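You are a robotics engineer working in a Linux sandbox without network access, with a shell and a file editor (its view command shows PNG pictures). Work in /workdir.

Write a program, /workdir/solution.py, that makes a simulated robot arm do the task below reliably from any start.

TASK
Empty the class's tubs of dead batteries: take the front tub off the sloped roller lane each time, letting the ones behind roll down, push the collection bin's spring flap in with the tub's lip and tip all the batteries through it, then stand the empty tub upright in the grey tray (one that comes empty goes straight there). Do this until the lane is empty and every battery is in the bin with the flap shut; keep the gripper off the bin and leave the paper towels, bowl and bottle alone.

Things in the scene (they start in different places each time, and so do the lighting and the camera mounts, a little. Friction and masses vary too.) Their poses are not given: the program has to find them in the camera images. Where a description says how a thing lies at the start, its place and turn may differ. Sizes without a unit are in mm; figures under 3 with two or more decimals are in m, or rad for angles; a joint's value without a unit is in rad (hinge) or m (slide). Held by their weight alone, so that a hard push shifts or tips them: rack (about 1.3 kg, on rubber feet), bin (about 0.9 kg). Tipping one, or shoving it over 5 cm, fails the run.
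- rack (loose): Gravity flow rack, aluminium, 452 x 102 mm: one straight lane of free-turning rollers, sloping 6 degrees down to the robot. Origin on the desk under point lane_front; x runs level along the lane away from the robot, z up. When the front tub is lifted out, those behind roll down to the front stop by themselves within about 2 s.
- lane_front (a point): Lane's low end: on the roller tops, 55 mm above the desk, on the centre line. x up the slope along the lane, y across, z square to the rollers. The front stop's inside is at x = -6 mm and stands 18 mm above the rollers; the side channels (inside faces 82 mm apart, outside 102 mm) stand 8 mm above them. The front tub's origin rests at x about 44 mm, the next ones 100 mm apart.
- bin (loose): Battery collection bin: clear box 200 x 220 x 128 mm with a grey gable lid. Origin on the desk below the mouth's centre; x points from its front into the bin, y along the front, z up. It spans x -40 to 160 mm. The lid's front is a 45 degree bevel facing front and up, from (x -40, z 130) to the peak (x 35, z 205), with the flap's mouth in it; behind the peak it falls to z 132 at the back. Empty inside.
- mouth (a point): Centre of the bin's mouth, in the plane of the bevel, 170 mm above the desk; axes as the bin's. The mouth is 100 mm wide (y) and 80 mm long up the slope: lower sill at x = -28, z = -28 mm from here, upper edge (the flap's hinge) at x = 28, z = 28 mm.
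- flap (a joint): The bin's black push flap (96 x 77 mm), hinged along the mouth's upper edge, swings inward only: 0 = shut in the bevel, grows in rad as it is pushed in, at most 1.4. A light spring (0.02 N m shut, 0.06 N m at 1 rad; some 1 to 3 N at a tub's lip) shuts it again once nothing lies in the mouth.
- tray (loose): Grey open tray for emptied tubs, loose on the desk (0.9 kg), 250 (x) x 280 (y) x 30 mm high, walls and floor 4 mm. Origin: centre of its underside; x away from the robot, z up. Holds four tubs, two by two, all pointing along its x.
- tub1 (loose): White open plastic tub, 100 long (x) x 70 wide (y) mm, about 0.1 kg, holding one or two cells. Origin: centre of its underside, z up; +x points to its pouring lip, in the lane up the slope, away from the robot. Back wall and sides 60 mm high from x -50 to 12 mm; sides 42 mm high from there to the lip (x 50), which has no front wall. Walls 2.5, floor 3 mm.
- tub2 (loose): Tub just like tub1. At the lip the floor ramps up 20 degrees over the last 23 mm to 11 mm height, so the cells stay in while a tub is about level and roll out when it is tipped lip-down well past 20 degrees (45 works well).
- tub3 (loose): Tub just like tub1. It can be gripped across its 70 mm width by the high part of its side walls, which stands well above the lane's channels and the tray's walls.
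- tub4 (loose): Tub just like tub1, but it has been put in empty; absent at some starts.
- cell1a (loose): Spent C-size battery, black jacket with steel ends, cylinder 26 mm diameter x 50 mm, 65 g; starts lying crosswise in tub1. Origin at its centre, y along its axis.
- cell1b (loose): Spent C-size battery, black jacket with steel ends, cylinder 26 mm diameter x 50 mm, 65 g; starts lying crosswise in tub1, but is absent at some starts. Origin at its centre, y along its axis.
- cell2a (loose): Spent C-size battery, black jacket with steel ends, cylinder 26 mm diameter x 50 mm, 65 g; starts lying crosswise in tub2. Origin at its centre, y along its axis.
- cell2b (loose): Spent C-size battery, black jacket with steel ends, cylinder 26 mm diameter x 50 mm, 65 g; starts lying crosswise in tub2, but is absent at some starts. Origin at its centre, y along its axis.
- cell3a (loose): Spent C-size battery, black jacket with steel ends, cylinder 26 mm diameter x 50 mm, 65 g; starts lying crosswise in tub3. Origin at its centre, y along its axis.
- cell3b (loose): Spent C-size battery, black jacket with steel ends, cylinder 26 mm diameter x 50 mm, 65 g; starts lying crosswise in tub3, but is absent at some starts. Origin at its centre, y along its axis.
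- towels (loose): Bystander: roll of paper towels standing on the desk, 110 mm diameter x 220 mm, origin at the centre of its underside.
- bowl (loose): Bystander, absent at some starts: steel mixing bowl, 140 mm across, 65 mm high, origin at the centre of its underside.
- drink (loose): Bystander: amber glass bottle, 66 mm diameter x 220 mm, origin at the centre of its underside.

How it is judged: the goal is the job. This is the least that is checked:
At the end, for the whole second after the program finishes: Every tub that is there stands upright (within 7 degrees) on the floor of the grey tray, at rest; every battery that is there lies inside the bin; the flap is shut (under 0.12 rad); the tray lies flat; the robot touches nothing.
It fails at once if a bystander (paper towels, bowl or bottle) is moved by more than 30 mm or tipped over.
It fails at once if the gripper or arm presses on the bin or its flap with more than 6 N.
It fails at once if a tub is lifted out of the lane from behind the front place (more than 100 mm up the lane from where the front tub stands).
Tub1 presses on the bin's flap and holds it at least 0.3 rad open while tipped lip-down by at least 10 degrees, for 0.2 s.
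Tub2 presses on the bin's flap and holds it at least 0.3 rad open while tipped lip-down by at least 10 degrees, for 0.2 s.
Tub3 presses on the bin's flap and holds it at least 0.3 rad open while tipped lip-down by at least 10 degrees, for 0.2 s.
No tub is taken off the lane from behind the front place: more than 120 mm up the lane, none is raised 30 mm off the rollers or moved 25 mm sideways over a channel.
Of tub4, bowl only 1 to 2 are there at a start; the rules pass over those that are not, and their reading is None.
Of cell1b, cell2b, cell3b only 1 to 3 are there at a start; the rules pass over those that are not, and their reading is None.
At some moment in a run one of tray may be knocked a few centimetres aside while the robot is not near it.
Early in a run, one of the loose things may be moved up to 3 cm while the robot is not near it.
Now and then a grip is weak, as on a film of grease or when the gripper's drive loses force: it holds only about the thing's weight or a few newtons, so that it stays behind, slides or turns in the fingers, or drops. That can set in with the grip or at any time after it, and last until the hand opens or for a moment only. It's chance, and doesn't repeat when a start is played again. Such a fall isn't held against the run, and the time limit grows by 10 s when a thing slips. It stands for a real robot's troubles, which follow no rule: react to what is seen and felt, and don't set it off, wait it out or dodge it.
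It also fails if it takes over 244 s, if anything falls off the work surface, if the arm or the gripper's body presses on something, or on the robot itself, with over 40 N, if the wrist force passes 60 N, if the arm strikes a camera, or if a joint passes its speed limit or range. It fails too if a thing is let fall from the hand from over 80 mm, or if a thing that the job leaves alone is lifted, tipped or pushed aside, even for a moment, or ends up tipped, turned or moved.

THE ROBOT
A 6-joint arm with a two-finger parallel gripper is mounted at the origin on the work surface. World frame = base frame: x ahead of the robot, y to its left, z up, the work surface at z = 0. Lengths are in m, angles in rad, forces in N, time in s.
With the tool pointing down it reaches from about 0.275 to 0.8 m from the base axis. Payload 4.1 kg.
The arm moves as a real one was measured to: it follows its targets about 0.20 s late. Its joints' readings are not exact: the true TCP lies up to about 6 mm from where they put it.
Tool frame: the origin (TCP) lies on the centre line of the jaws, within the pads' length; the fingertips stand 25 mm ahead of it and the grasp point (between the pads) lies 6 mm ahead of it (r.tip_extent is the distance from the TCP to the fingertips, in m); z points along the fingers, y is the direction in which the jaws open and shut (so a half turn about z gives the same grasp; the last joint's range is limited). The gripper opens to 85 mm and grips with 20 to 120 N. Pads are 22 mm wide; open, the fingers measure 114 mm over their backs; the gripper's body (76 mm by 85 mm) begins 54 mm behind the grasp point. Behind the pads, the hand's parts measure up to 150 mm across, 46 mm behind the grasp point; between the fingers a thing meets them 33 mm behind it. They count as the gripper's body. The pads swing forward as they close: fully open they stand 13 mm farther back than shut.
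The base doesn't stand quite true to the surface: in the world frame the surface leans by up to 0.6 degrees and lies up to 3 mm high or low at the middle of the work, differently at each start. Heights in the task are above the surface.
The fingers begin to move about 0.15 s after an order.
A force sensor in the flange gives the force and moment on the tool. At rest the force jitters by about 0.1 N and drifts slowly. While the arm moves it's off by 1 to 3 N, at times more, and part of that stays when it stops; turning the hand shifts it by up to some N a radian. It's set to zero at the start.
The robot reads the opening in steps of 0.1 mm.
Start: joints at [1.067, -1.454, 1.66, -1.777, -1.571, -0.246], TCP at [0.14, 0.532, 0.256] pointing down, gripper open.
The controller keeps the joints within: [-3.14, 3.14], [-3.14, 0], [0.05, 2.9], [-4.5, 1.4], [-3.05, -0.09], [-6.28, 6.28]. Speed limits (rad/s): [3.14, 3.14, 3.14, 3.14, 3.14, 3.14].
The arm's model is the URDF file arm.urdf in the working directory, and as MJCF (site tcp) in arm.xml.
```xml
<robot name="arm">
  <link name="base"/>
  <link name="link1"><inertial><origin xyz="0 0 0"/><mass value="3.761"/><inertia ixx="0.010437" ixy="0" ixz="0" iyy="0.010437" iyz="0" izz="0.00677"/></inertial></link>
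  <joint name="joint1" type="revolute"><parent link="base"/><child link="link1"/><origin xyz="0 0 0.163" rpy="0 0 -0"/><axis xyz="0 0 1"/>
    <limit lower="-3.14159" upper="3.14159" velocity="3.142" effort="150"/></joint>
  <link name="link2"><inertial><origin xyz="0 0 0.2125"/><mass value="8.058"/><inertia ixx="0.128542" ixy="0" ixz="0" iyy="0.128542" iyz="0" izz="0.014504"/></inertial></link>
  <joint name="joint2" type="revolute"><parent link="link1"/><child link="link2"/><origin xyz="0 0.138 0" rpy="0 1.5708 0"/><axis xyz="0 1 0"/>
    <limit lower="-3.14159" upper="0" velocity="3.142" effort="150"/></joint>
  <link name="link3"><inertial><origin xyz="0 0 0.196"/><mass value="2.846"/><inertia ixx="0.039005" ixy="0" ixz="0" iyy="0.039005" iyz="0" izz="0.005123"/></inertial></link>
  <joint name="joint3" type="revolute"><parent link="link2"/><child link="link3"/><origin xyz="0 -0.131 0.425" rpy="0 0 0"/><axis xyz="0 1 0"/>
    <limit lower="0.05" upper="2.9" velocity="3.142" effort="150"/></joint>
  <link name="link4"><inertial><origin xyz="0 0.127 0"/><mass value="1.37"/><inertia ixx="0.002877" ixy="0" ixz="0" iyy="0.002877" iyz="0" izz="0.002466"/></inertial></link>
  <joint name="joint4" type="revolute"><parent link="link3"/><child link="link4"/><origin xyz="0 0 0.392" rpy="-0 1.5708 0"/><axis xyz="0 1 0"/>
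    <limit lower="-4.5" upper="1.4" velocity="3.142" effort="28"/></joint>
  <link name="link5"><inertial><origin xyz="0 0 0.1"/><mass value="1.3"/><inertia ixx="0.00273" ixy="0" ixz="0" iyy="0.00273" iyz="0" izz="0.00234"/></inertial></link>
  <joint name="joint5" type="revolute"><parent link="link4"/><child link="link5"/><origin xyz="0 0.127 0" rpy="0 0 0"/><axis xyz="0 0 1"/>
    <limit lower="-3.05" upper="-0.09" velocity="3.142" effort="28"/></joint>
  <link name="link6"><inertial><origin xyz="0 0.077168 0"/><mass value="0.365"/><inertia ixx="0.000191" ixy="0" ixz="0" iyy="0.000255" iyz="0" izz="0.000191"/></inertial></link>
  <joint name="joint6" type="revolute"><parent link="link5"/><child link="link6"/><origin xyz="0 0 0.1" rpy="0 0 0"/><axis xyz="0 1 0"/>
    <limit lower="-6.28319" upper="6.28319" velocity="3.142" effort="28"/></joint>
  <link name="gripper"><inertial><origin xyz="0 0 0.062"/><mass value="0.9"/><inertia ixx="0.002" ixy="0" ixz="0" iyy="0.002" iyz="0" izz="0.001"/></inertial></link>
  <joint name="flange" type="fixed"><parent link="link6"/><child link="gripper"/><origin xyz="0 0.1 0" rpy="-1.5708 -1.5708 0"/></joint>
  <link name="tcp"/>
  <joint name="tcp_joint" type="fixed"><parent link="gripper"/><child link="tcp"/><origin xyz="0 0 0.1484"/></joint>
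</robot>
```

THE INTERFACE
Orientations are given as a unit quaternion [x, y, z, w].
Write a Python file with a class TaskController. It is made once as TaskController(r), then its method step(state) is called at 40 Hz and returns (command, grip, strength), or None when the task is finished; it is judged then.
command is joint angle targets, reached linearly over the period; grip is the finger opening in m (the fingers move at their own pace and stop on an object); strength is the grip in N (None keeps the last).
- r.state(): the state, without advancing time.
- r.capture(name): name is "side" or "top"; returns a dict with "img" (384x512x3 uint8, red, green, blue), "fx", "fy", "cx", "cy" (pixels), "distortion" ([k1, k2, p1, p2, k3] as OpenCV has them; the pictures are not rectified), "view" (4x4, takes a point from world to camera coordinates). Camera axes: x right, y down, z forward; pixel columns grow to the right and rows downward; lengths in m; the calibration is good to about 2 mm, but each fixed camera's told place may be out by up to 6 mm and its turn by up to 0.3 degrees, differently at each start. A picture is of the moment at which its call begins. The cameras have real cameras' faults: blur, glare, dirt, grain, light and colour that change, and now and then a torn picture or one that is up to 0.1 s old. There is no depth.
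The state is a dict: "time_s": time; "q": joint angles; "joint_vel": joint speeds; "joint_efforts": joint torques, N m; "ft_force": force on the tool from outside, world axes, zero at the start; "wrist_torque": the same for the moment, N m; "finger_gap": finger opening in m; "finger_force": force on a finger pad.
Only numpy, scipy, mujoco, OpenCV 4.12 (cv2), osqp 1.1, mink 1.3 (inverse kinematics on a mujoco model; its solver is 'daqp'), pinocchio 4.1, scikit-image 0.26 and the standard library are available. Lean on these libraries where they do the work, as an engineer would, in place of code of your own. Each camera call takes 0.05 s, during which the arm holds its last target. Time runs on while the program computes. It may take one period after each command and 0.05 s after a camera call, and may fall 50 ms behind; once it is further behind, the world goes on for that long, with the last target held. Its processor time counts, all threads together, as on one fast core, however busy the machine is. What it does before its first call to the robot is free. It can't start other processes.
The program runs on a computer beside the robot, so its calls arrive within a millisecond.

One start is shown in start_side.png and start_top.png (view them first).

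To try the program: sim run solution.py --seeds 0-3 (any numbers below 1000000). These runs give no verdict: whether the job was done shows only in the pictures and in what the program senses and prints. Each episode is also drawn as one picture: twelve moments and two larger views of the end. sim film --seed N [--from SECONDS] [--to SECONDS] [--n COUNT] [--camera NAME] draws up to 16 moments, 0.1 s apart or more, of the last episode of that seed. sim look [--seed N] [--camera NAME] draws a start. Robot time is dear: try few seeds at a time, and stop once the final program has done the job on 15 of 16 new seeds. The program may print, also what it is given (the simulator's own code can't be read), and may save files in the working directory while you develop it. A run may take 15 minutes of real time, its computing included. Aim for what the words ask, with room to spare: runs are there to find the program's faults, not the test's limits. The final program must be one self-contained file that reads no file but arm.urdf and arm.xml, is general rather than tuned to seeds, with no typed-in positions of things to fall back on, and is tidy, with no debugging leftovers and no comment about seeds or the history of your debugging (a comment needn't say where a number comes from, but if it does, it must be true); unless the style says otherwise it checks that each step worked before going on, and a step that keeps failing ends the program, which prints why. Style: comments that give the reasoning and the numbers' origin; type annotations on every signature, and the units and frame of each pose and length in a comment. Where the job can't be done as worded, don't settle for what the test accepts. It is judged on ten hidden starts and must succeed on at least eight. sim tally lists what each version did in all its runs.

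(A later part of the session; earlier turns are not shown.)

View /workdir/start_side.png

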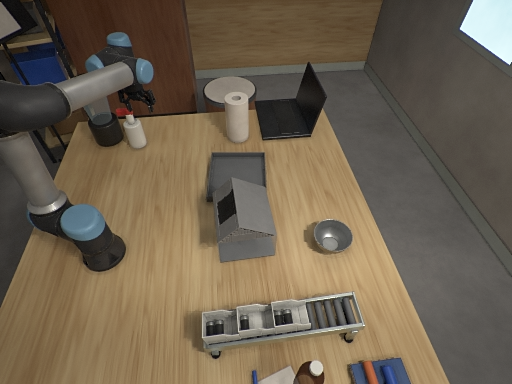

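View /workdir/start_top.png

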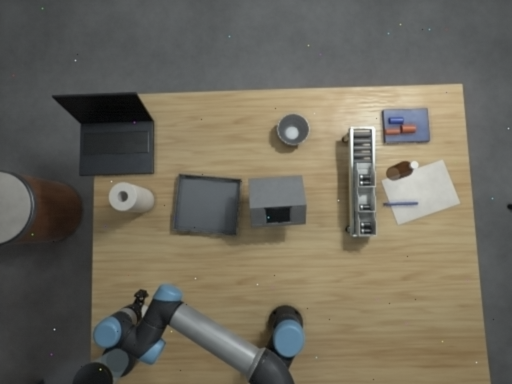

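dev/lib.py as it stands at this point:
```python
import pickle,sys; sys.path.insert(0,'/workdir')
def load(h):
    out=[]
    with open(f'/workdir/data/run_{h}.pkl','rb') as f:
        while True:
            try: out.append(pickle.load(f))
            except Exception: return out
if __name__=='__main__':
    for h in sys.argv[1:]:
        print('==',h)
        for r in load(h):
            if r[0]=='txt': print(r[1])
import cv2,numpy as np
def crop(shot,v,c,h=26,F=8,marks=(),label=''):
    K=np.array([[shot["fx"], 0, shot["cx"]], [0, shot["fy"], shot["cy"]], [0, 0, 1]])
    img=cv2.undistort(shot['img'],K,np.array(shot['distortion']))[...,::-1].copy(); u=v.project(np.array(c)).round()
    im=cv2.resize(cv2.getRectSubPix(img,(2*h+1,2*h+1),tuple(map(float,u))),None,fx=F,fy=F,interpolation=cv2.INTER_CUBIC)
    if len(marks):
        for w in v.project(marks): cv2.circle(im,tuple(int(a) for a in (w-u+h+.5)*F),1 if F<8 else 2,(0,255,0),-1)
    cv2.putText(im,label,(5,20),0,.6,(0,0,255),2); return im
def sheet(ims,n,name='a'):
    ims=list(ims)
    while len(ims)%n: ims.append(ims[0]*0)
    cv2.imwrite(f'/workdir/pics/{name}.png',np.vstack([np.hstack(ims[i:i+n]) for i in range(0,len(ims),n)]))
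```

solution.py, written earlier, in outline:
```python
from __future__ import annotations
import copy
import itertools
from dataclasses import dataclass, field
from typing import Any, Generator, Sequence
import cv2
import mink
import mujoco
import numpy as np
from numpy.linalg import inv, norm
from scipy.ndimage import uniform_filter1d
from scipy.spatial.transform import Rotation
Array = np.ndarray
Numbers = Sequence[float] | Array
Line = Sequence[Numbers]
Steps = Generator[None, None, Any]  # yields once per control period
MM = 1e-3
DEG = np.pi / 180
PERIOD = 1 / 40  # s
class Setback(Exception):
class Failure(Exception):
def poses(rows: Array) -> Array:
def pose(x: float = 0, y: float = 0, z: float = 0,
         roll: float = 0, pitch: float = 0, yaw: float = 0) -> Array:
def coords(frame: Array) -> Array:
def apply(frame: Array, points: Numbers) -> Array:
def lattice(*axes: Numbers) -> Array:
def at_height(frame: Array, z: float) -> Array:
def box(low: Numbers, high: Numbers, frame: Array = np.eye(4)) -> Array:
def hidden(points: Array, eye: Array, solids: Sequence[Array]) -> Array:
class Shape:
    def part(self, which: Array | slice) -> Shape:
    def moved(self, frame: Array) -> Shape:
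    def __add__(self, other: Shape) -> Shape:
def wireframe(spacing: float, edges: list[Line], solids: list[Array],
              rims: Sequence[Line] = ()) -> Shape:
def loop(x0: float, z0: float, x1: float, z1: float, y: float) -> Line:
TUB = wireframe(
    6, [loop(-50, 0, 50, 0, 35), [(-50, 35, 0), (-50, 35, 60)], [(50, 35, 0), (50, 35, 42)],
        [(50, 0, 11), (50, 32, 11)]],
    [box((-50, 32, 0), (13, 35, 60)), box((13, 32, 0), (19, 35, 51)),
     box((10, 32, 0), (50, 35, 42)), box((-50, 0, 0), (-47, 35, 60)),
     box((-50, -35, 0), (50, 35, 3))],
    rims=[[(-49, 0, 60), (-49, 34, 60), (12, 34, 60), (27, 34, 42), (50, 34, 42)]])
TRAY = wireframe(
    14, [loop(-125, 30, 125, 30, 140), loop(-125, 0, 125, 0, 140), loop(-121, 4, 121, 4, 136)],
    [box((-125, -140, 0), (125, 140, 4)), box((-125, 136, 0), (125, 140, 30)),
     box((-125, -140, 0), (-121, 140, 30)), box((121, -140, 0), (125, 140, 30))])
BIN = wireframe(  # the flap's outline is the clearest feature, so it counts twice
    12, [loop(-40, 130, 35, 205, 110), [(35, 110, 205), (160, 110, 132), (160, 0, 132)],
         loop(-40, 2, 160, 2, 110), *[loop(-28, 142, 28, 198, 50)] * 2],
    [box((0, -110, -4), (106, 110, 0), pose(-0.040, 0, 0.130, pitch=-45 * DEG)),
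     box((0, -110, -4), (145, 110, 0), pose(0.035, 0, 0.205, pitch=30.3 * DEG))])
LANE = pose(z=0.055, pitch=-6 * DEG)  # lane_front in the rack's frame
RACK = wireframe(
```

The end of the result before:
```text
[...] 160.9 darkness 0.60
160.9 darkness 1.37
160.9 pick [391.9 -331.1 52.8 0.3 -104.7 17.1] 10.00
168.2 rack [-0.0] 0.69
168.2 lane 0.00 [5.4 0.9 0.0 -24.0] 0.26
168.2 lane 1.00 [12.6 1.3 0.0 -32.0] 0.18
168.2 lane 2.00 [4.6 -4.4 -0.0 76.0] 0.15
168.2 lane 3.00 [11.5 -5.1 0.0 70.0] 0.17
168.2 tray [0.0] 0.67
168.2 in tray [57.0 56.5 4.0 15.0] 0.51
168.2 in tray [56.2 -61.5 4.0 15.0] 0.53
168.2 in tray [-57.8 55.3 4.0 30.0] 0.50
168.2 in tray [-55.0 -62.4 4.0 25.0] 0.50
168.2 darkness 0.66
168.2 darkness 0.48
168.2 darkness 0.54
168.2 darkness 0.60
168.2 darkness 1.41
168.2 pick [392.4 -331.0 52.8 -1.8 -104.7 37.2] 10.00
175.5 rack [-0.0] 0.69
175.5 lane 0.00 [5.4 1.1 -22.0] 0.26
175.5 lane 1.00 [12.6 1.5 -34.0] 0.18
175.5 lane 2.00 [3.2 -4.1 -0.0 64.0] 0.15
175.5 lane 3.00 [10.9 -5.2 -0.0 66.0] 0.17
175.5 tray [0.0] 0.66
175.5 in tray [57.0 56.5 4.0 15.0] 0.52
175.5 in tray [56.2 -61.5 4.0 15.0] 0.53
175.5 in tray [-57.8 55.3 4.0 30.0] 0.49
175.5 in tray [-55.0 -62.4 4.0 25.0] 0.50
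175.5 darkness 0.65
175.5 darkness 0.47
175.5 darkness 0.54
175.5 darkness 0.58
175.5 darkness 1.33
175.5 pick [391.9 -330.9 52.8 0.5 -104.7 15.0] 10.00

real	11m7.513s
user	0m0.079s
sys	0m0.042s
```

```bash
cd /workdir; export OMP_NUM_THREADS=1 OPENBLAS_NUM_THREADS=1; cat > dev/held.py <<'E'
import sys,glob,os; sys.path.insert(0,'dev')
from lib import *; import solution as S; from solution import *
def cases(h,key='held'):
    L=load(h); pics=[]
    for r in L:
        if r[0]=='pic': pics.append(r)
        if r[0]=='txt' and key in r[1]: yield r[1],pics[-2:]
def ctl(p):
    c=TaskController(None); c.arm.sense(p[3]); vars(c).update(p[4])
    for k,sh in (('rack',loaded_rack(3)),('bin',BIN),('tray',TRAY)): setattr(c,k,Fixture(k,sh,*p[5][k]))
    return c
if __name__=='__main__':
  ims=[]
  for a in sys.argv[1:]:
    h,idx=a.split(':'); C=list(cases(h))
    for i in idx.split(','):
        t,ps=C[int(i)]; c=ctl(ps[0]); V=c.bin.local([View(p[2]) for p in ps]); e=pose(*c.bin_error)@c.arm.hand()@inv(c.hold)
        for p,v in zip(ps,V): ims.append(crop(p[2],v,e[:3,3],22,7,apply(e,v.visible(TUB,e,c.blockers()).points),h[:3]+' '+t.replace('held','')[:24]))
  sheet(ims,6)
E
python dev/held.py e9f982:0,1,2 b2789f:0,1 6d7baa:0,1,3,4 2f0c71:0,1,2,5,8,10
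```

View /workdir/pics/a.png

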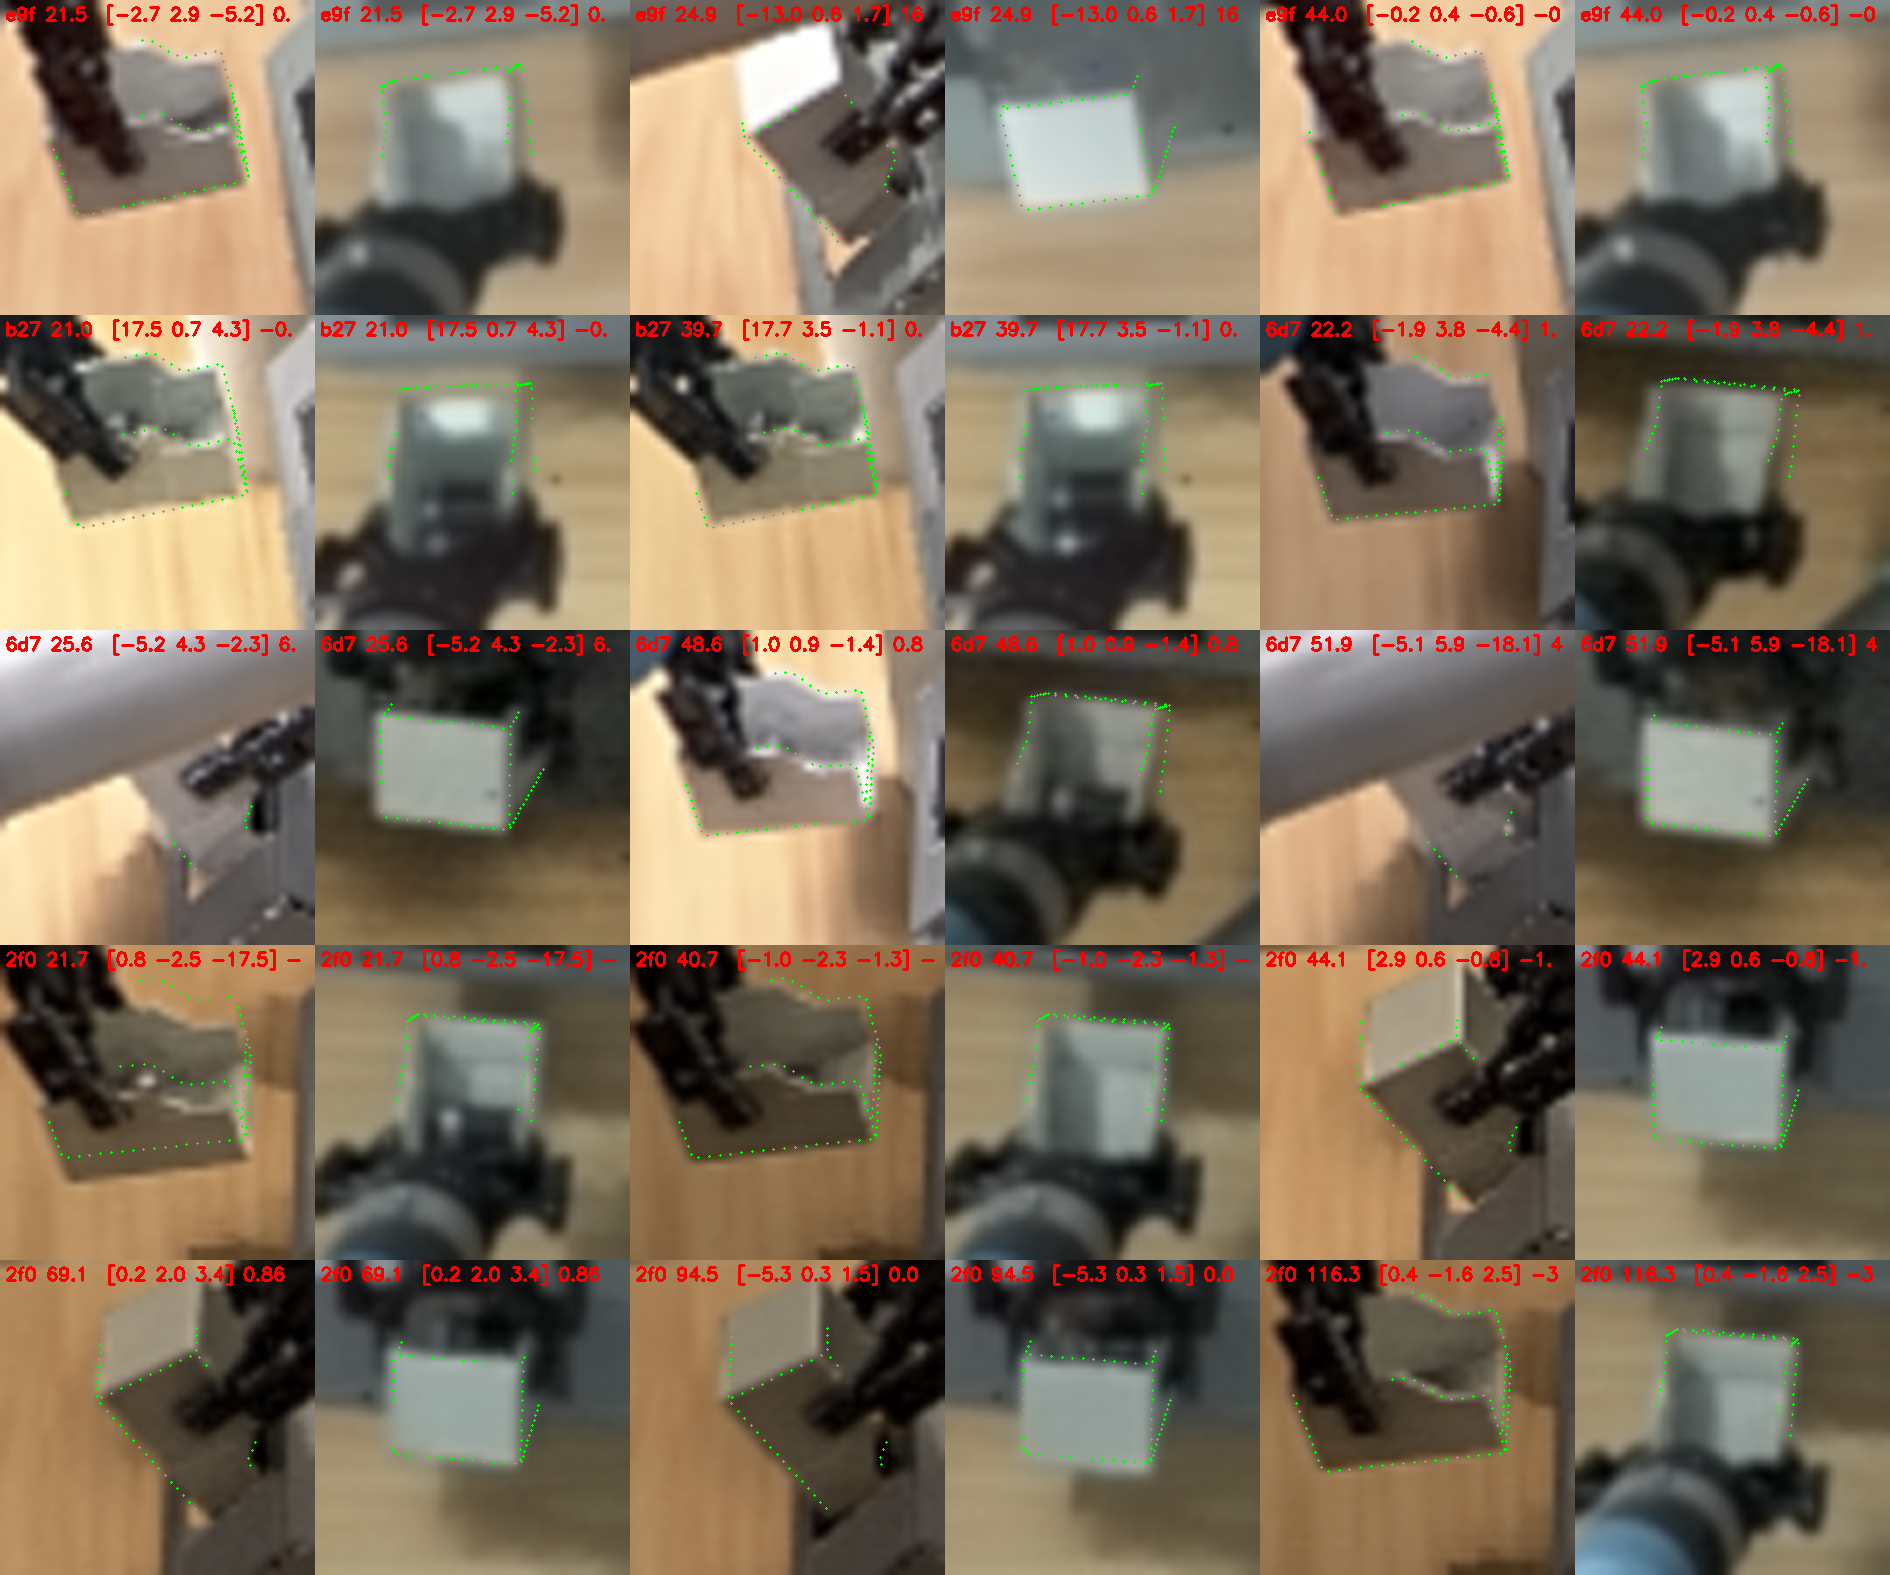

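```bash
cd /workdir; export OMP_NUM_THREADS=1 OPENBLAS_NUM_THREADS=1; cat > dev/f.py <<'E'
import sys; sys.path.insert(0,'dev')
from lib import *
np.set_printoptions(suppress=True,precision=2,linewidth=170)
h,a,b,n=sys.argv[1],*map(float,sys.argv[2:5]); i=0
for r in load(h):
    if r[0]=='st' and a<=r[1]['time_s']<=b:
        s=r[1]
        if i%int(n)==0: print('%.2f'%s['time_s'],(r[2][:3]*1000).round(),np.degrees(r[2][4:]).round(),s['ft_force'].round(1),s['wrist_torque'],(s['finger_gap']*1000).round(1),s['finger_force'].round(1))
        i+=1
E
python dev/f.py 2f0c71 16 22 5; echo;  python dev/f.py 2f0c71 65.8 74 8
cat > dev/t8.py <<'E'
import sys; sys.path.insert(0,'dev')
from held import *
np.set_printoptions(suppress=True,precision=1)
ims=[]
for h in 'e9f982 b2789f 6d7baa 2f0c71'.split():
    t,ps=next(cases(h,'LIFTED')); c=ctl(ps[0]); V=c.rack.local([View(p[2]) for p in ps]); e=c.arm.hand()@inv(c.hold)
    for p,v in zip(ps,V):
        ims.append(crop(p[2],v,e[:3,3],22,9,apply(e,v.visible(TUB,e,c.arm.solids()).points),h))
        print(h,[coords(inv(e)@fit([v],sh,e,flat(.012,0),flat(.003,0),c.arm.solids())[0])[:2]*1000 for sh in (TUB,TUB.part(TUB.is_rim))])
sheet(ims,4)
E
python dev/t8.py
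```

View /workdir/pics/a.png

```text
16.00 [ 363. -324.  106.] [-16.   1.] [ 0.5 -1.9 -0.2] [-0.02  0.45 -0.02] 85.0 0.0
16.12 [ 364. -324.  101.] [-16.   1.] [-0.3 -2.2  0.2] [-0.04  0.48 -0.02] 85.0 0.0
16.25 [ 364. -324.   96.] [-16.   1.] [-0.1 -1.6  0.8] [-0.02  0.45 -0.01] 85.0 0.0
16.38 [ 364. -324.   95.] [-16.   1.] [-0.1 -2.3  0. ] [-0.04  0.48 -0.02] 85.0 0.0
16.50 [ 364. -324.   95.] [-16.   1.] [-0.3 -1.6 -0.1] [-0.02  0.47 -0.02] 85.0 0.0
16.62 [ 364. -324.   95.] [-16.   1.] [-0.3 -1.5 -0.3] [-0.02  0.47 -0.01] 85.0 0.0
16.75 [ 364. -324.   95.] [-16.   1.] [-0.5 -1.8 -0.3] [-0.02  0.47 -0.02] 85.0 0.0
16.88 [ 364. -324.   95.] [-16.   1.] [-0.6 -1.7 -0.6] [-0.02  0.48 -0.02] 85.0 0.0
17.00 [ 364. -324.   95.] [-16.   1.] [-12.4   2.4  26.1] [1.23 1.17 0.11] 69.5 51.9
17.12 [ 364. -324.   95.] [-16.   1.] [-1.7 -0.4  6.3] [0.47 0.45 0.1 ] 69.4 65.8
17.25 [ 364. -324.   95.] [-16.   1.] [ 1.1 -1.3  0.8] [ 0.06  0.13 -0.1 ] 69.5 50.6
17.38 [ 364. -324.   96.] [-16.   1.] [ 1.2 -1.6  1.1] [-0.    0.16 -0.1 ] 69.8 13.7
17.50 [ 364. -324.   99.] [-16.   1.] [ 0.6 -2.  -1.1] [-0.13  0.38 -0.12] 69.8 13.4
17.62 [ 363. -324.  107.] [-16.   1.] [ 0.2 -2.5 -1.9] [-0.16  0.49 -0.11] 69.8 12.6
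17.75 [ 362. -324.  120.] [-16.   1.] [ 0.8 -1.7 -1.8] [-0.    0.5  -0.06] 69.8 10.3
17.88 [ 360. -324.  133.] [-16.   1.] [-0.1 -1.1 -3.9] [-0.01  0.73 -0.05] 68.6 74.2
18.00 [ 359. -324.  147.] [-16.   1.] [-0.1 -1.7 -3.5] [-0.02  0.83 -0.03] 68.6 74.2
18.12 [ 358. -324.  159.] [-16.   1.] [-0.5 -2.4 -3.3] [-0.04  0.81 -0.04] 68.6 74.2
18.25 [ 357. -324.  167.] [-16.   1.] [-0.1 -1.6 -3.4] [-0.03  0.82 -0.04] 68.6 74.2
18.38 [ 357. -324.  169.] [-16.   1.] [-0.6 -1.6 -2.7] [-0.02  0.81 -0.04] 68.6 74.2
18.50 [ 357. -324.  170.] [-16.   1.] [ 0.1 -2.1 -3. ] [-0.03  0.8  -0.05] 68.6 74.2
18.62 [ 357. -324.  170.] [-16.   1.] [ 0.5 -1.1 -3. ] [-0.01  0.64 -0.01] 68.6 74.2
18.75 [ 357. -324.  170.] [-16.   1.] [ 0.1 -1.3 -3.4] [-0.01  0.64 -0.01] 68.6 74.2
18.88 [ 357. -324.  170.] [-16.   1.] [ 0.2 -1.  -3.3] [-0.01  0.63 -0.01] 68.6 74.2
19.00 [ 357. -324.  170.] [-16.   1.] [ 0.5 -1.2 -3.3] [-0.01  0.63 -0.01] 68.6 74.2
19.23 [ 356. -322.  170.] [-16.   1.] [ 0.  -1.4 -3.4] [-0.02  0.63 -0.01] 68.6 74.2
19.35 [ 354. -309.  170.] [-16.   1.] [-0.  -2.4 -2.7] [-0.11  0.63 -0.04] 68.6 74.2
19.48 [ 350. -279.  172.] [-16.   1.] [ 0.7 -3.8 -3.3] [-0.22  0.62 -0.09] 68.6 74.2
19.60 [ 343. -238.  173.] [-16.   1.] [ 0.1 -3.5 -2.9] [-0.21  0.61 -0.09] 68.6 74.2
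19.73 [ 337. -195.  175.] [-16.   1.] [ 0.8 -2.7 -1.9] [-0.13  0.61 -0.05] 68.6 74.2
19.85 [ 330. -152.  177.] [-16.   1.] [ 1.2 -2.8 -3.2] [-0.07  0.61 -0.03] 68.6 74.2
19.98 [ 324. -108.  179.] [-16.   1.] [-0.6 -2.5 -1.3] [-0.05  0.61 -0.03] 68.6 74.2
20.10 [317. -65. 181.] [-16.   1.] [ 0.5 -3.2 -3.8] [-0.04  0.63 -0.03] 68.6 74.2
20.23 [311. -22. 183.] [-16.   1.] [-0.4 -1.1 -2.9] [-0.02  0.63 -0.03] 68.6 74.2
20.35 [304.  21. 185.] [-16.   1.] [-0.1 -1.2 -3.7] [-0.02  0.62 -0.02] 68.6 74.2
20.48 [299.  64. 186.] [-16.   1.] [ 0.6 -2.4 -2.4] [-0.02  0.6  -0.02] 68.6 74.3
20.60 [297. 106. 187.] [-16.   1.] [-0.1 -2.1 -2.4] [-0.02  0.63 -0.02] 68.6 74.3
20.73 [297. 148. 187.] [-16.  -0.] [-1.6 -1.9 -2.2] [-0.03  0.63 -0.02] 68.6 74.3
20.85 [299. 191. 187.] [-15.  -1.] [ 0.3 -3.  -2.1] [-0.05  0.62 -0.03] 68.6 74.3
20.98 [300. 233. 186.] [-15.  -2.] [ 0.1 -1.8 -3.4] [-0.05  0.61 -0.03] 68.6 74.3
21.10 [301. 268. 186.] [-15.  -3.] [-0.2 -1.8 -2.1] [ 0.02  0.58 -0.01] 68.6 74.4
21.23 [302. 286. 186.] [-15.  -3.] [ 0.4 -1.  -2.3] [0.14 0.56 0.01] 68.6 74.4
21.35 [302. 290. 186.] [-15.  -3.] [ 0.2 -0.8 -3.2] [0.21 0.58 0.03] 68.6 74.4
21.48 [302. 290. 186.] [-15.  -3.] [-0.  -0.7 -2.3] [0.15 0.58 0.02] 68.6 74.4
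21.60 [302. 290. 186.] [-15.  -3.] [-0.6 -1.7 -2.5] [ 0.07  0.59 -0.01] 68.6 74.4
21.73 [302. 290. 186.] [-15.  -3.] [ 0.6 -2.  -2. ] [ 0.02  0.57 -0.02] 68.6 74.4

66.03 [303. 292. 187.] [-15.  -3.] [ 0.5 -2.2 -2.8] [ 0.    0.58 -0.02] 69.4 67.9
66.23 [310. 293. 191.] [-14.  -3.] [-0.8 -2.2 -3.4] [-0.01  0.63 -0.02] 69.4 67.9
66.43 [326. 292. 192.] [-13.  -3.] [-0.6 -1.1 -2.7] [ 0.02  0.6  -0.01] 69.4 67.9
66.63 [341. 291. 194.] [-12.  -3.] [-1.  -1.9 -2.6] [ 0.01  0.54 -0.02] 69.4 67.9
66.83 [357. 290. 195.] [-11.  -3.] [-0.4 -1.5 -3. ] [ 0.03  0.48 -0.01] 69.4 67.9
67.03 [365. 290. 196.] [-10.  -3.] [ 0.3 -1.8 -2.7] [-0.01  0.36 -0.02] 69.4 67.9
67.23 [368. 290. 198.] [-7. -3.] [-0.6 -1.3 -2.7] [ 0.    0.43 -0.01] 69.4 67.9
67.43 [375. 289. 203.] [ 1. -3.] [-0.5 -1.6 -3.2] [ 0.02  0.37 -0.01] 69.4 67.9
67.63 [382. 289. 209.] [ 9. -3.] [-0.8 -1.9 -2.9] [-0.    0.1  -0.01] 69.4 68.0
67.83 [389. 288. 213.] [17. -3.] [-0.6 -1.2 -3.3] [-0.03 -0.23 -0.03] 69.4 68.4
68.03 [399. 288. 216.] [25. -3.] [-1.1 -1.3 -2.5] [-0.04 -0.46 -0.  ] 69.4 68.4
68.23 [409. 287. 220.] [33. -3.] [-2.  -0.3 -2.3] [-0.05 -0.7  -0.01] 69.4 68.4
68.43 [418. 287. 223.] [41. -3.] [-1.2 -1.8 -3.2] [-0.08 -0.95 -0.  ] 69.4 68.4
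68.63 [428. 286. 226.] [49. -3.] [-1.7 -1.4 -4. ] [-0.08 -1.11  0.02] 69.4 68.4
68.83 [431. 286. 227.] [52. -3.] [-0.7 -2.1 -4.1] [-0.09 -1.39  0.01] 69.4 68.4
69.03 [431. 286. 227.] [52. -3.] [-1.4 -1.5 -2.9] [-0.11 -1.4   0.02] 69.4 68.4
69.38 [432. 286. 227.] [52. -3.] [-1.5 -1.9 -2.6] [-0.   -1.19  0.01] 69.2 70.1
69.58 [434. 286. 227.] [52. -3.] [-2.  -1.4 -3. ] [-0.03 -1.19 -0.01] 69.2 69.1
69.78 [436. 286. 227.] [52. -3.] [-2.  -1.4 -2.7] [-0.07 -1.2   0.01] 69.2 69.0
69.98 [439. 285. 227.] [52. -3.] [-2.6 -1.1 -3.2] [-0.08 -1.19  0.03] 69.2 69.0
70.18 [441. 285. 227.] [52. -3.] [-2.3 -1.3 -3.3] [-0.07 -1.15  0.02] 69.2 69.0
70.38 [441. 285. 227.] [52. -3.] [-2.6 -1.8 -1.9] [-0.05 -0.98  0.01] 69.2 69.0
70.58 [441. 285. 227.] [52. -3.] [-3.2 -1.3 -1.9] [-0.06 -0.97  0.03] 69.2 69.0
70.78 [441. 285. 227.] [52. -3.] [-2.8 -1.  -2. ] [-0.02 -0.98  0.01] 69.2 69.0
70.98 [441. 285. 227.] [52. -3.] [-2.8 -0.9 -2.2] [-0.02 -0.98 -0.02] 69.2 69.0
71.18 [441. 285. 227.] [52. -3.] [-2.9 -1.3 -2.3] [-0.02 -1.   -0.02] 69.2 69.0
71.38 [440. 285. 227.] [52. -3.] [-2.9 -1.  -2.2] [-0.01 -1.01 -0.01] 69.2 69.0
71.58 [431. 286. 226.] [49. -3.] [-2.  -1.1 -3.2] [-0.   -1.22 -0.04] 69.2 69.0
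71.78 [418. 287. 223.] [41. -3.] [-1.8 -1.1 -3. ] [-0.08 -1.2   0.03] 69.2 68.9
71.98 [406. 287. 219.] [31. -3.] [-0.6 -1.7 -2.6] [-0.08 -1.    0.03] 69.2 69.0
72.18 [393. 288. 215.] [20. -3.] [ 0.7 -1.7 -3.2] [-0.06 -0.81  0.01] 69.2 69.0
72.38 [383. 289. 209.] [10. -3.] [ 0.5 -2.5 -1.3] [-0.05 -0.62  0.01] 69.2 69.1
72.58 [373. 289. 202.] [-0. -3.] [ 0.5 -1.5 -0.9] [-0.03 -0.28 -0.  ] 69.2 69.1
72.78 [361. 290. 197.] [-8. -3.] [-0.6 -1.3 -2.1] [-0.01  0.04 -0.01] 69.2 69.1
72.98 [342. 291. 194.] [-12.  -3.] [ 1.2 -1.8 -1.4] [ 0.01  0.24 -0.02] 69.2 69.1
73.18 [321. 292. 192.] [-14.  -3.] [ 0.7 -2.3 -2.2] [-0.    0.38 -0.01] 69.2 69.1
73.38 [306. 293. 191.] [-15.  -3.] [ 0.2 -2.  -2.6] [ 0.    0.48 -0.02] 69.2 69.1
73.58 [303. 293. 191.] [-15.  -3.] [ 0.2 -2.4 -1.3] [ 0.01  0.54 -0.02] 69.2 69.1
73.78 [303. 293. 191.] [-15.  -3.] [ 0.4 -1.4 -1.5] [ 0.    0.52 -0.  ] 69.2 69.1
e9f982 [array([-0.9, -5. ]), array([ 1.9, -5.4])]
e9f982 [array([ 0. , -3.3]), array([-2.1, -4.7])]
b2789f [array([ 0.1, -5.5]), array([ 1.6, -5.7])]
b2789f [array([-1. , -6.8]), array([-0.5, -6.1])]
6d7baa [array([ 0.9, -1.6]), array([-0.2, -1.8])]
6d7baa [array([ 2.5, -0.3]), array([-2.1, -1.5])]
2f0c71 [array([ 2.5, -7.8]), array([ 1.6, -7.6])]
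2f0c71 [array([2.4, 0.5]), array([3.5, 2.4])]
```

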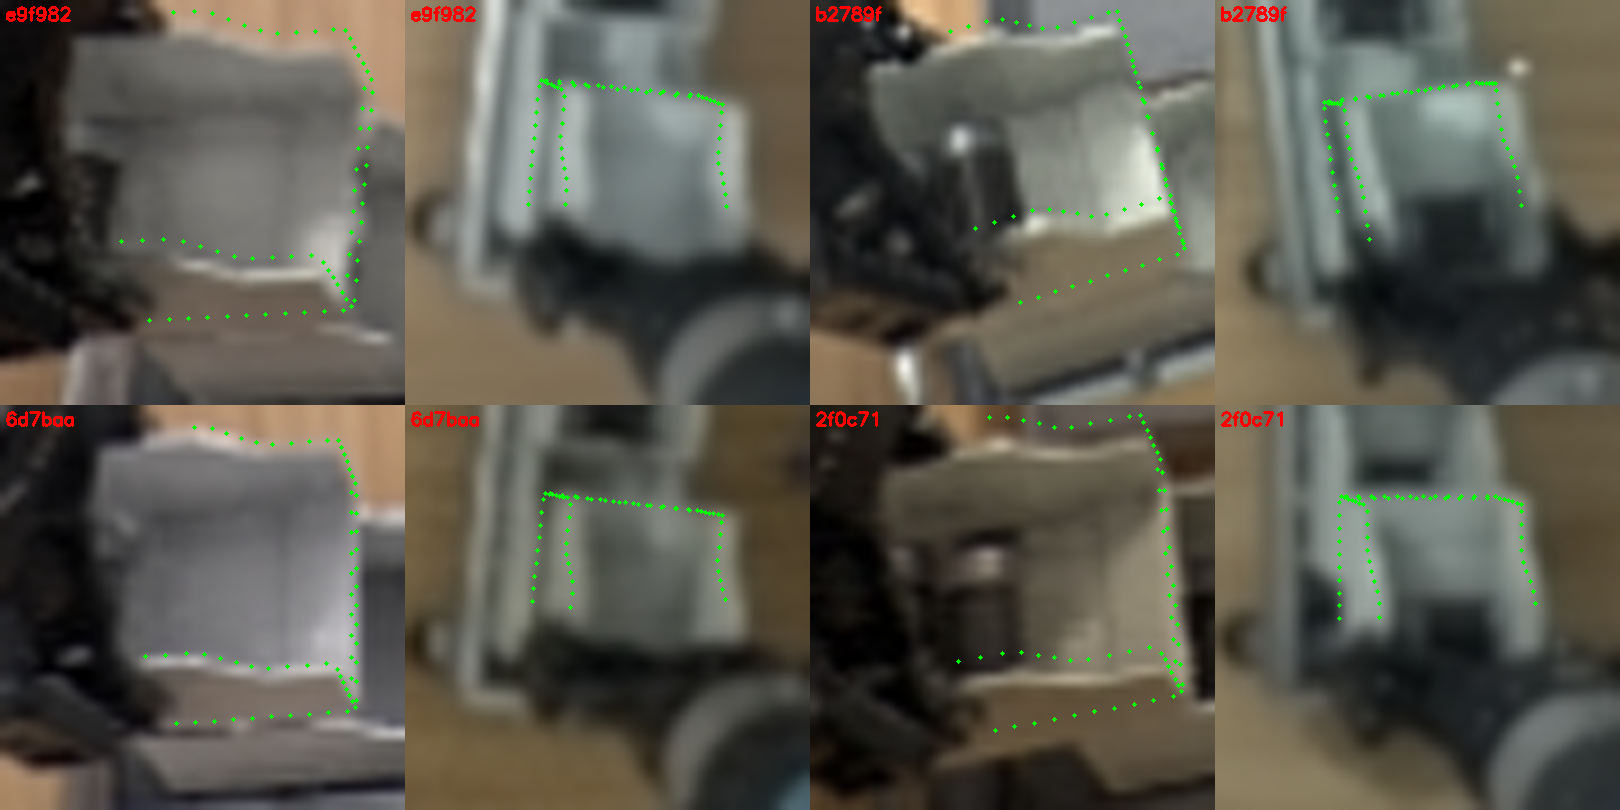

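```bash
cd /workdir; export OMP_NUM_THREADS=1 OPENBLAS_NUM_THREADS=1; cat > dev/t9.py <<'E'
import sys; sys.path.insert(0,'dev')
from held import *
np.set_printoptions(suppress=True,precision=1,linewidth=200)
def without(v,pts):
    o=copy.copy(v); m=np.ones(v.light.shape,np.uint8); cv2.fillConvexPoly(m,cv2.convexHull(v.project(pts).round().astype(np.int32)),0); m=cv2.erode(m,np.ones((5,5),np.uint8))[...,None]
    o.fine,o.coarse=v.fine*m,v.coarse*m; return o
for h in sys.argv[1:]:
  for t,ps in list(cases(h))[:8]:
    c=ctl(ps[0]); e=c.arm.hand()@inv(c.hold)
    if coords(e)[4]>.3: continue
    V=[without(v,apply(c.bin.pose,BIN.points)) for v in c.bin.local([View(p[2]) for p in ps])]; B=c.blockers(); out=h+' '+t[:5]
    for nm,g in (('true',e),('z17',e@pose(z=.017)),('x14',e@pose(.014)),('p12',e@c.hold@pose(pitch=.21)@inv(c.hold))):
        n,sn=fit(V,TUB,g,(.004,.004,.004,0,0,0),(.004,.004,.004,0,0,0),B,2)
        w,sw=fit(V,TUB,g,(.024,.008,.024,0,.5,0),(.004,.004,.004,0,.1,0),B)
        out+=' | %s %.2f %.2f'%(nm,sn,sw)
        if nm=='true': out+=' %s %s'%((n-e)[:3,3]*1000,np.r_[(w-e)[:3,3]*1000,coords(inv(e)@w)[4]/DEG])
    print(out)
E
python dev/t9.py e9f982 b2789f 6d7baa 2f0c71
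```

```text
e9f982 21.5  | true 0.48 0.48 [-2.7  2.9 -5.2] [-2.7  2.9 -5.2  0. ] | z17 0.45 0.48 | x14 0.42 0.48 | p12 0.42 0.48
e9f982 44.0  | true 0.47 0.47 [-2.7  3.1 -5.4] [-2.7  3.1 -5.4  0. ] | z17 0.45 0.47 | x14 0.41 0.47 | p12 0.42 0.47
e9f982 66.2  | true 0.45 0.45 [-2.6  1.9 -4.8] [-2.4  1.7 -4.8 -0.3] | z17 0.42 0.45 | x14 0.38 0.45 | p12 0.39 0.45
e9f982 91.2  | true 0.47 0.48 [-1.9  3.2 -3.5] [-1.5  3.3 -4.3 -2. ] | z17 0.45 0.48 | x14 0.42 0.48 | p12 0.42 0.47
b2789f 21.0  | true 0.35 0.35 [-5.1  4.1 -1.8] [-4.6  3.7 -1.9 -1.4] | z17 0.32 0.36 | x14 0.25 0.35 | p12 0.35 0.38
b2789f 39.7  | true 0.30 0.31 [ 1.   3.8 -2.5] [-0.8  5.2 -3.5  2.9] | z17 0.28 0.31 | x14 0.30 0.36 | p12 0.33 0.37
b2789f 58.3  | true 0.31 0.31 [ 0.4  4.  -2.6] [-0.5  5.2 -3.9  2. ] | z17 0.28 0.32 | x14 0.31 0.36 | p12 0.32 0.36
b2789f 76.9  | true 0.30 0.36 [ 1.3  3.2 -1.5] [-1.3  5.  -2.8  3.7] | z17 0.28 0.31 | x14 0.30 0.36 | p12 0.32 0.36
b2789f 95.3  | true 0.32 0.33 [-0.1  3.2 -1.8] [-0.1  1.8 -1.2 -0.3] | z17 0.31 0.33 | x14 0.32 0.37 | p12 0.34 0.38
b2789f 113.7 | true 0.33 0.33 [-0.1  3.2 -2. ] [-0.7  4.2 -2.3  1.4] | z17 0.31 0.34 | x14 0.32 0.38 | p12 0.32 0.38
b2789f 132.2 | true 0.32 0.38 [ 0.3  3.2 -2.2] [-1.5  4.  -2.5  4. ] | z17 0.30 0.33 | x14 0.32 0.38 | p12 0.33 0.38
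b2789f 150.7 | true 0.32 0.37 [ 0.1  3.4 -2.4] [-1.5  5.2 -3.4  4. ] | z17 0.30 0.33 | x14 0.32 0.37 | p12 0.34 0.38
6d7baa 22.2  | true 0.55 0.56 [-0.9  3.7 -4.7] [-1.9  3.8 -4.4  1.4] | z17 0.51 0.56 | x14 0.51 0.55 | p12 0.45 0.56
6d7baa 30.9  | true 0.52 0.53 [ 0.2  5.  -6.4] [-0.3  5.2 -5.8  1.7] | z17 0.48 0.53 | x14 0.49 0.53 | p12 0.43 0.53
6d7baa 48.6  | true 0.52 0.52 [-0.4  3.8 -5.7] [-0.7  3.5 -4.5  1.1] | z17 0.48 0.52 | x14 0.49 0.52 | p12 0.43 0.52
6d7baa 72.0  | true 0.54 0.54 [ 0.1  4.4 -5.7] [-0.3  4.4 -5.5  2. ] | z17 0.48 0.54 | x14 0.52 0.54 | p12 0.43 0.54
6d7baa 80.8  | true 0.55 0.56 [-0.7  3.7 -4.7] [-1.   4.5 -6.   0.9] | z17 0.50 0.55 | x14 0.51 0.56 | p12 0.44 0.55
2f0c71 21.7  | true 0.51 0.54 [  0.4  -5.8 -12.6] [  0.8  -2.5 -17.5  -3.2] | z17 0.40 0.53 | x14 0.48 0.54 | p12 0.46 0.54
2f0c71 40.7  | true 0.54 0.55 [-1.9 -2.3 -1. ] [-1.  -2.3 -1.3 -2.6] | z17 0.52 0.55 | x14 0.50 0.55 | p12 0.48 0.55
2f0c71 48.6  | true 0.53 0.54 [-1.8 -1.9 -1.4] [-1.3 -1.7 -2.5 -2.6] | z17 0.51 0.54 | x14 0.49 0.54 | p12 0.48 0.54
2f0c71 65.8  | true 0.53 0.54 [-1.6 -2.7 -4.5] [-1.4 -2.9 -4.8 -1.7] | z17 0.50 0.54 | x14 0.49 0.54 | p12 0.48 0.54
2f0c71 73.9  | true 0.54 0.55 [-1.9 -1.7 -5.2] [-1.7 -1.7 -5.2 -0.9] | z17 0.50 0.55 | x14 0.49 0.55 | p12 0.49 0.55
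2f0c71 91.1  | true 0.53 0.54 [-1.8 -0.9 -5.2] [-1.4 -1.3 -5.4 -1.4] | z17 0.50 0.54 | x14 0.49 0.54 | p12 0.48 0.54
```

```bash
cd /workdir; export OMP_NUM_THREADS=1 OPENBLAS_NUM_THREADS=1; cat > dev/t9.py <<'E'
import sys; sys.path.insert(0,'dev')
from held import *
np.set_printoptions(suppress=True,precision=1,linewidth=200)
ims=[]
for h in sys.argv[1:]:
  for t,ps in list(cases(h))[:6]:
    c=ctl(ps[0]); e=c.arm.hand()@inv(c.hold)
    if coords(e)[4]>.3: continue
    V=c.bin.local([View(p[2]) for p in ps]); B=c.blockers(); out=h+' '+t[:5]
    for nm,g in (('true',e),('z17',e@pose(z=.017)),('x14',e@pose(-.014)),('p20',e@c.hold@pose(pitch=.35)@inv(c.hold))):
        w,sw=fit(V[:1],TUB,g,(.024,0,.028,0,.5,0),(.004,0,.004,0,.1,0),B)
        out+=' | %s %.2f %s'%(nm,sw,np.r_[(w-e)[[0,2],3]*1000,coords(inv(e)@w)[4]/DEG])
        if nm=='true': ims.append(crop(ps[0][2],V[0],e[:3,3],22,7,apply(w,V[0].visible(TUB,w,B).points),h))
    print(out)
sheet(ims,6)
E
python dev/t9.py e9f982 b2789f 6d7baa 2f0c71
```

View /workdir/pics/a.png

```text
e9f982 21.5  | true 0.60 [-2.6 -2.2  1.1] | z17 0.60 [-2.6 -2.4  0.9] | x14 0.60 [-2.4 -2.2  1.1] | p20 0.59 [-2.1 -2.5  0.9]
e9f982 44.0  | true 0.59 [-2.8 -2.9  0.9] | z17 0.59 [-2.4 -2.8  0.6] | x14 0.58 [-2.8 -2.9  0.9] | p20 0.59 [-2.7 -2.7  0.6]
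e9f982 66.2  | true 0.55 [-2.8 -2.9  0.9] | z17 0.55 [-2.7 -2.6  1.1] | x14 0.54 [-2.8 -2.5  1.1] | p20 0.54 [-2.9 -1.9  1.4]
b2789f 21.0  | true 0.41 [-4.6  1.9  0.9] | z17 0.31 [20.9  6.6 -2.6] | x14 0.42 [-4.8  1.9  0.3] | p20 0.41 [-5.4  1.6  2.9]
b2789f 39.7  | true 0.38 [ 3.5  0.4 -1.1] | z17 0.37 [19.9  2.5  0.6] | x14 0.39 [2.6 0.9 0. ] | p20 0.40 [1.4 0.  1.7]
b2789f 58.3  | true 0.36 [20.4  2.7 -0.6] | z17 0.37 [20.5  2.7 -0.9] | x14 0.39 [ 2.6  0.5 -1.4] | p20 0.40 [ 1.2 -0.2  1.4]
b2789f 76.9  | true 0.38 [ 3.2  0.5 -0.9] | z17 0.36 [20.5  2.7 -0.3] | x14 0.39 [ 2.8  0.9 -0.6] | p20 0.40 [1.5 1.  1.1]
b2789f 95.3  | true 0.40 [ 2.4  0.1 -1.1] | z17 0.36 [20.5  2.7 -0.3] | x14 0.40 [ 1.9  0.4 -0.6] | p20 0.41 [-0.2  0.5  2.6]
b2789f 113.7 | true 0.40 [ 1.6  0.4 -0.6] | z17 0.37 [20.7  2.9 -0.6] | x14 0.41 [ 1.3  0.7 -0.9] | p20 0.41 [0.2 0.5 2.3]
6d7baa 22.2  | true 0.59 [-0.4 -2.5 -1.7] | z17 0.59 [-0.6 -2.3 -1.4] | x14 0.59 [-0.4 -2.3 -1.4] | p20 0.59 [-0.4 -2.4 -1.4]
6d7baa 30.9  | true 0.53 [ 1.2 -2.4 -2.3] | z17 0.53 [ 1.2 -2.2 -2.6] | x14 0.54 [ 1.  -2.1 -2. ] | p20 0.54 [ 1.  -2.1 -1.7]
6d7baa 48.6  | true 0.53 [ 0.4 -2.3 -2. ] | z17 0.53 [ 0.4 -2.7 -1.4] | x14 0.54 [ 0.4 -2.2 -2. ] | p20 0.53 [ 0.  -2.2 -1.4]
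6d7baa 72.0  | true 0.56 [ 0.6 -2.3 -2. ] | z17 0.56 [ 0.6 -2.3 -2. ] | x14 0.56 [ 0.6 -2.4 -2. ] | p20 0.55 [ 0.2 -2.5 -2.3]
2f0c71 21.7  | true 0.59 [ -0.1 -18.8  -0.9] | z17 0.58 [  0.3 -19.1  -1.1] | x14 0.59 [  0.2 -19.   -1.1] | p20 0.59 [  0.2 -19.1  -1.1]
2f0c71 40.7  | true 0.62 [-1.6 -3.4 -0.6] | z17 0.62 [-1.4 -3.5 -0.9] | x14 0.61 [-1.5 -3.6 -1.1] | p20 0.61 [-1.4 -3.8 -0.9]
2f0c71 48.6  | true 0.61 [-1.8 -3.3  0. ] | z17 0.61 [-1.8 -3.3  0. ] | x14 0.60 [-1.9 -2.9  0.6] | p20 0.60 [-1.7 -2.9  0.6]
2f0c71 65.8  | true 0.61 [-2.1 -7.2  0. ] | z17 0.61 [-2.1 -7.2  0. ] | x14 0.61 [-1.9 -7.2 -0.6] | p20 0.61 [-1.8 -6.8  0. ]
```

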